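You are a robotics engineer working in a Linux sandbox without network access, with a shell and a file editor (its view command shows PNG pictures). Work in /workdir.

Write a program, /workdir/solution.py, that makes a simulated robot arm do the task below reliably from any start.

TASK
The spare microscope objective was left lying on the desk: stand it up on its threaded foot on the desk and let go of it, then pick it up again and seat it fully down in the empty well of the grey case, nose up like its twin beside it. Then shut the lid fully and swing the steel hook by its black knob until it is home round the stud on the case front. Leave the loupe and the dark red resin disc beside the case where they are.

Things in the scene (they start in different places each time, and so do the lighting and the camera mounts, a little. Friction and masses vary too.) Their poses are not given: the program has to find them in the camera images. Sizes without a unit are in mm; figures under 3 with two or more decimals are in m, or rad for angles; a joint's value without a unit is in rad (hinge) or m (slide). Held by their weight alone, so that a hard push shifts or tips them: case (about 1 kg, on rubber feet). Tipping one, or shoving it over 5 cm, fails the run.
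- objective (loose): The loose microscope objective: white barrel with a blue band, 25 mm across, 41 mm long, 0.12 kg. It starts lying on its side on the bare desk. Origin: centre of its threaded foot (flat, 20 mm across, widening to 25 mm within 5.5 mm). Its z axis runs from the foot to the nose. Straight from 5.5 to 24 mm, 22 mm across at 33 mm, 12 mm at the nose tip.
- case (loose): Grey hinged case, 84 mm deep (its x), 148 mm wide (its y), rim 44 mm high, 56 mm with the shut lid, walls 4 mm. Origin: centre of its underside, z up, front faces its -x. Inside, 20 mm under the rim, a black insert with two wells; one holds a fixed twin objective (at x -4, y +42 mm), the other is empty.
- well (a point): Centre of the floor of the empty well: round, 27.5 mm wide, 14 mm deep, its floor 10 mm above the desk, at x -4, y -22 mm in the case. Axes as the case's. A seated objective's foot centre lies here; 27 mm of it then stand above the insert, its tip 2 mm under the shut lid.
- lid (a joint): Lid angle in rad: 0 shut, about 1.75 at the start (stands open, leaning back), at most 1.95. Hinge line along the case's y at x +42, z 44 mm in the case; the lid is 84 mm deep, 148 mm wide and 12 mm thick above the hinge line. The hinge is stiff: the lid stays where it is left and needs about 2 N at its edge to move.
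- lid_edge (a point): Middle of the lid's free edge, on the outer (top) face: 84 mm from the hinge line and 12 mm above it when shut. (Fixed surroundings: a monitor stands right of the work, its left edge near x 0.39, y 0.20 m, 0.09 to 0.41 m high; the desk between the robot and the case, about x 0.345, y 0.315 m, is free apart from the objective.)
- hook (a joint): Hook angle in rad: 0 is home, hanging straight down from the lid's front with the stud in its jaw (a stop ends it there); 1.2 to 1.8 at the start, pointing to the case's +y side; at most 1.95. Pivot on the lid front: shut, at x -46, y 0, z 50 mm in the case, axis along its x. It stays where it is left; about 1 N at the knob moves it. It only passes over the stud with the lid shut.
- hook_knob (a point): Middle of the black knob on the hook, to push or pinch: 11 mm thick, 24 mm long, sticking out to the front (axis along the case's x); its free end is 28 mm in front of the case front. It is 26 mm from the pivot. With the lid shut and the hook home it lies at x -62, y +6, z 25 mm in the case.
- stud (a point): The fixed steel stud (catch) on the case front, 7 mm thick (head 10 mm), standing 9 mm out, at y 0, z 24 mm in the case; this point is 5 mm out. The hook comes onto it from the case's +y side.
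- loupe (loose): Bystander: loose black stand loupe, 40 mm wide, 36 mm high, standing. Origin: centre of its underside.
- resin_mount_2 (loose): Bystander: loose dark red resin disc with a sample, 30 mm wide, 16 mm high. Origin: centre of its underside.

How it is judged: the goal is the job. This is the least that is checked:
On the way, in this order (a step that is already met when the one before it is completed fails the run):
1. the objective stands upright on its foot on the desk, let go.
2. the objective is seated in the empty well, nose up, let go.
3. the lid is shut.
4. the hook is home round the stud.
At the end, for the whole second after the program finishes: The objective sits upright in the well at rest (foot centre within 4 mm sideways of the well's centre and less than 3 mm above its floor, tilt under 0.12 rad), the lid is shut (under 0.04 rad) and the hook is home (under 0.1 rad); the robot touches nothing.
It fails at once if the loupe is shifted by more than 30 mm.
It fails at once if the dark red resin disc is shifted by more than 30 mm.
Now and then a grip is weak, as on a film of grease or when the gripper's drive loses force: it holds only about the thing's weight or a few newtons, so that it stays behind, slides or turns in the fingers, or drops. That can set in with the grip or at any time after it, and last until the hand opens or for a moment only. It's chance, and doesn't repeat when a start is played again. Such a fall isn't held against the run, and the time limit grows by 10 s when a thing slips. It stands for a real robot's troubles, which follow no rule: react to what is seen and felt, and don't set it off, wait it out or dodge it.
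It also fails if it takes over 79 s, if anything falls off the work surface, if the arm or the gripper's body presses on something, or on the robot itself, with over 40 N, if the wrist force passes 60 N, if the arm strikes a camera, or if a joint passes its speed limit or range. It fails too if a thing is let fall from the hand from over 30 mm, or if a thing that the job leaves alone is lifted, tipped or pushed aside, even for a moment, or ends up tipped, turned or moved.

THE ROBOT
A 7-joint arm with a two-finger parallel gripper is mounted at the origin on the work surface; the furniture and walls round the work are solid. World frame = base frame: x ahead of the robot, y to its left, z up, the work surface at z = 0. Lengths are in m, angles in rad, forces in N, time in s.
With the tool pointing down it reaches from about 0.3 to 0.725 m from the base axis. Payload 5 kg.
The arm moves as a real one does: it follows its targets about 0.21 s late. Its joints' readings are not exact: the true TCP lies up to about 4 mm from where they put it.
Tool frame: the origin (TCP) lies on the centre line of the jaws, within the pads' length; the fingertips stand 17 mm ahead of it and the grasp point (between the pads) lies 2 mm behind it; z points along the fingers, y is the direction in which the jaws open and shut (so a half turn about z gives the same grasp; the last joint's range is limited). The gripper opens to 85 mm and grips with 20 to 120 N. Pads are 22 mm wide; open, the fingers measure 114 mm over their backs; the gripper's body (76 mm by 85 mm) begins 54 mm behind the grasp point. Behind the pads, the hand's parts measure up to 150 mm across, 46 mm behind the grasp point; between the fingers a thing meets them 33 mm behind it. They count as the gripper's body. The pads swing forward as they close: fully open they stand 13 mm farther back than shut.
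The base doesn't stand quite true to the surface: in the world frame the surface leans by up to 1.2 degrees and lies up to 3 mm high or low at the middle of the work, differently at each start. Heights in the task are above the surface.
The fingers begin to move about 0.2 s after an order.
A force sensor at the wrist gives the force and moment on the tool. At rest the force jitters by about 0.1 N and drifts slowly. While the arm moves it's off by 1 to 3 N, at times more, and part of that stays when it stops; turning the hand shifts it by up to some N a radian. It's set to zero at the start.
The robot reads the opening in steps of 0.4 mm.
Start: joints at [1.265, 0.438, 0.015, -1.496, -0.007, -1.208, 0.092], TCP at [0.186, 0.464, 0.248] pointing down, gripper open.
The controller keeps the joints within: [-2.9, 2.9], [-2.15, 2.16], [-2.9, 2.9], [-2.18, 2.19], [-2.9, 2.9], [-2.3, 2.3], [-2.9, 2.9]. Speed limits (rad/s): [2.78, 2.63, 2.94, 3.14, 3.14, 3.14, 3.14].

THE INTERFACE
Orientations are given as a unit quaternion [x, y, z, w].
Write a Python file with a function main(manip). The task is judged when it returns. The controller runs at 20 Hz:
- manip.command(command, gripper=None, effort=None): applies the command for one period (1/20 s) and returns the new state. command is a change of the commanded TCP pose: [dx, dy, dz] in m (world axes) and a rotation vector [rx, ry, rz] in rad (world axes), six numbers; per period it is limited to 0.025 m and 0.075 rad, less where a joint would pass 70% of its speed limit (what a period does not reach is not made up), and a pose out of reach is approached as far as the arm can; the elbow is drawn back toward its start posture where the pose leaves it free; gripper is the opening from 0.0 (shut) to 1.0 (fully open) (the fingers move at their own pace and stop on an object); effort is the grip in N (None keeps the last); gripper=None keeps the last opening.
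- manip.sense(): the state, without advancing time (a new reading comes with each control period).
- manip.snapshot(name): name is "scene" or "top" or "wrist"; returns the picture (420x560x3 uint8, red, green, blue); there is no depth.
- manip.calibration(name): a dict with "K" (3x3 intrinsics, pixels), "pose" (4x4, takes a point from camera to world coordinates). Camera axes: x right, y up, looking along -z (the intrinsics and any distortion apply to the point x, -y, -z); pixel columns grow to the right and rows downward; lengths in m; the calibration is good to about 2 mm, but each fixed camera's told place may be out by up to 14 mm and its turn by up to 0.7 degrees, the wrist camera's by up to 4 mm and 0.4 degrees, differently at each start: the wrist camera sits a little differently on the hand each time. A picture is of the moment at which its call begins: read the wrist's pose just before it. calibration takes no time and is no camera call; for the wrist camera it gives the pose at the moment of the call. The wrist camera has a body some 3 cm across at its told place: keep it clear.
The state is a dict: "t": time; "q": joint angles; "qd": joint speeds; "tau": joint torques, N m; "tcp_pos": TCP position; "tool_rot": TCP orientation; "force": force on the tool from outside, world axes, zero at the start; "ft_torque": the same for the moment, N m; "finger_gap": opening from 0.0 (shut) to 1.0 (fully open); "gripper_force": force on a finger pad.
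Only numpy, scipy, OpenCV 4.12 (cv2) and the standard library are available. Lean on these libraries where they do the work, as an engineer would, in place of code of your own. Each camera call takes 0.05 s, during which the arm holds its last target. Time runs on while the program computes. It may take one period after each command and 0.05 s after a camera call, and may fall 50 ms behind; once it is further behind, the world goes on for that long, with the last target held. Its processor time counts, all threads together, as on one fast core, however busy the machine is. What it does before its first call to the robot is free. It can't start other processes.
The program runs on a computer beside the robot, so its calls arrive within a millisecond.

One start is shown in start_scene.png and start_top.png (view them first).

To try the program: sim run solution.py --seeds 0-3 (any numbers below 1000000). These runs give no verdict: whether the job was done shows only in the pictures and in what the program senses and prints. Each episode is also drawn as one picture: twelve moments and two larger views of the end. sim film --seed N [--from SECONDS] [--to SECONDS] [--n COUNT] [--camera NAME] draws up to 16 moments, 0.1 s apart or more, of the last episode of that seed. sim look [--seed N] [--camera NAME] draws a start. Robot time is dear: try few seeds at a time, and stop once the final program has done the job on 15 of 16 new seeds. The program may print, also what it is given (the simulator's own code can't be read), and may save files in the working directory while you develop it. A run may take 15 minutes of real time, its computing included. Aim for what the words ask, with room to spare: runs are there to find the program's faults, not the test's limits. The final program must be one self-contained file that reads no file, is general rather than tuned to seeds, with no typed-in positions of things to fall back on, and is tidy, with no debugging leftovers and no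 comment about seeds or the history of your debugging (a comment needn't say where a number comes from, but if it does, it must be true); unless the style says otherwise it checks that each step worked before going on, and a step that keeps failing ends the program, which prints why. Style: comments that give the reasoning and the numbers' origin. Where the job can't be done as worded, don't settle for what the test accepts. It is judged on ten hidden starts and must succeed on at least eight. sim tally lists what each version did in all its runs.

View /workdir/start_scene.png

View /workdir/start_top.png

```bash
cd /workdir; ls -la; sim --help; sim run --help; sim film --help; sim look --help; nproc; python3 -c "import sys;print(sys.version)"; python3 -m pip list 2>/dev/null
```

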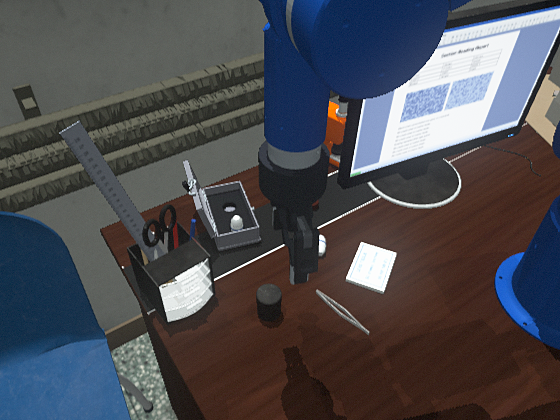

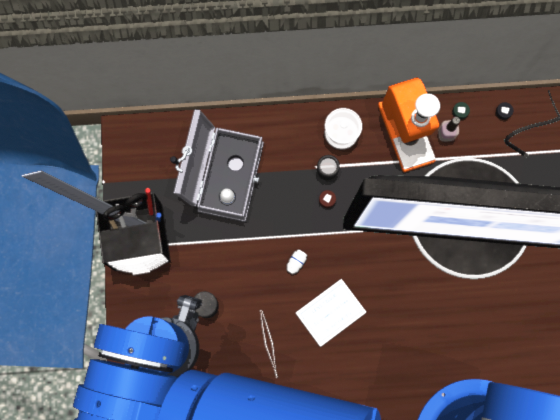

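```text
total 696
drwxr-xr-x  3 agent agent   4096 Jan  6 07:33 .
drwxr-xr-x 23 root  root    4096 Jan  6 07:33 ..
drwxr-xr-x  2 agent agent   4096 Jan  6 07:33 pics
-rw-r--r--  1 agent agent 402569 Jan  1  1970 start_scene.png
-rw-r--r--  1 agent agent 291845 Jan  1  1970 start_top.png
usage: sim [-h] {run,look,film,tally} ...

positional arguments:
  {run,look,film,tally}

options:
  -h, --help            show this help message and exit
usage: sim run [-h] [--seeds SEEDS] [--film] program

positional arguments:
  program

options:
  -h, --help     show this help message and exit
  --seeds SEEDS
  --film
usage: sim film [-h] [--seed SEED] [--from START] [--to STOP] [--n N]
                [--camera CAMERA]

options:
  -h, --help       show this help message and exit
  --seed SEED
  --from START
  --to STOP
  --n N
  --camera CAMERA
usage: sim look [-h] [--seed SEED] [--camera CAMERA]

options:
  -h, --help       show this help message and exit
  --seed SEED
  --camera CAMERA
4
3.13.15 (main, Aug  5 2026, 12:25:43) [GCC 15.3.0]
```

```bash
cd /workdir; for s in 0 1 2 3 4 5; do sim look --seed $s --camera top; done; sim look --seed 0 --camera wrist;  ls pics; python3 -c "import numpy, scipy, cv2; print(numpy.__version__, scipy.__version__, cv2.__version__)"; python3 -c "import matplotlib"; sim tally
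```

```text
picture: /workdir/pics/look_1.png
picture: /workdir/pics/look_2.png
picture: /workdir/pics/look_3.png
picture: /workdir/pics/look_4.png
picture: /workdir/pics/look_5.png
picture: /workdir/pics/look_6.png
picture: /workdir/pics/look_7.png
look_1.png
look_2.png
look_3.png
look_4.png
look_5.png
look_6.png
look_7.png
2.3.5 1.16.1 4.12.0
no runs yet
Traceback (most recent call last):
  File "<string>", line 1, in <module>
    import matplotlib
ModuleNotFoundError: No module named 'matplotlib'
```

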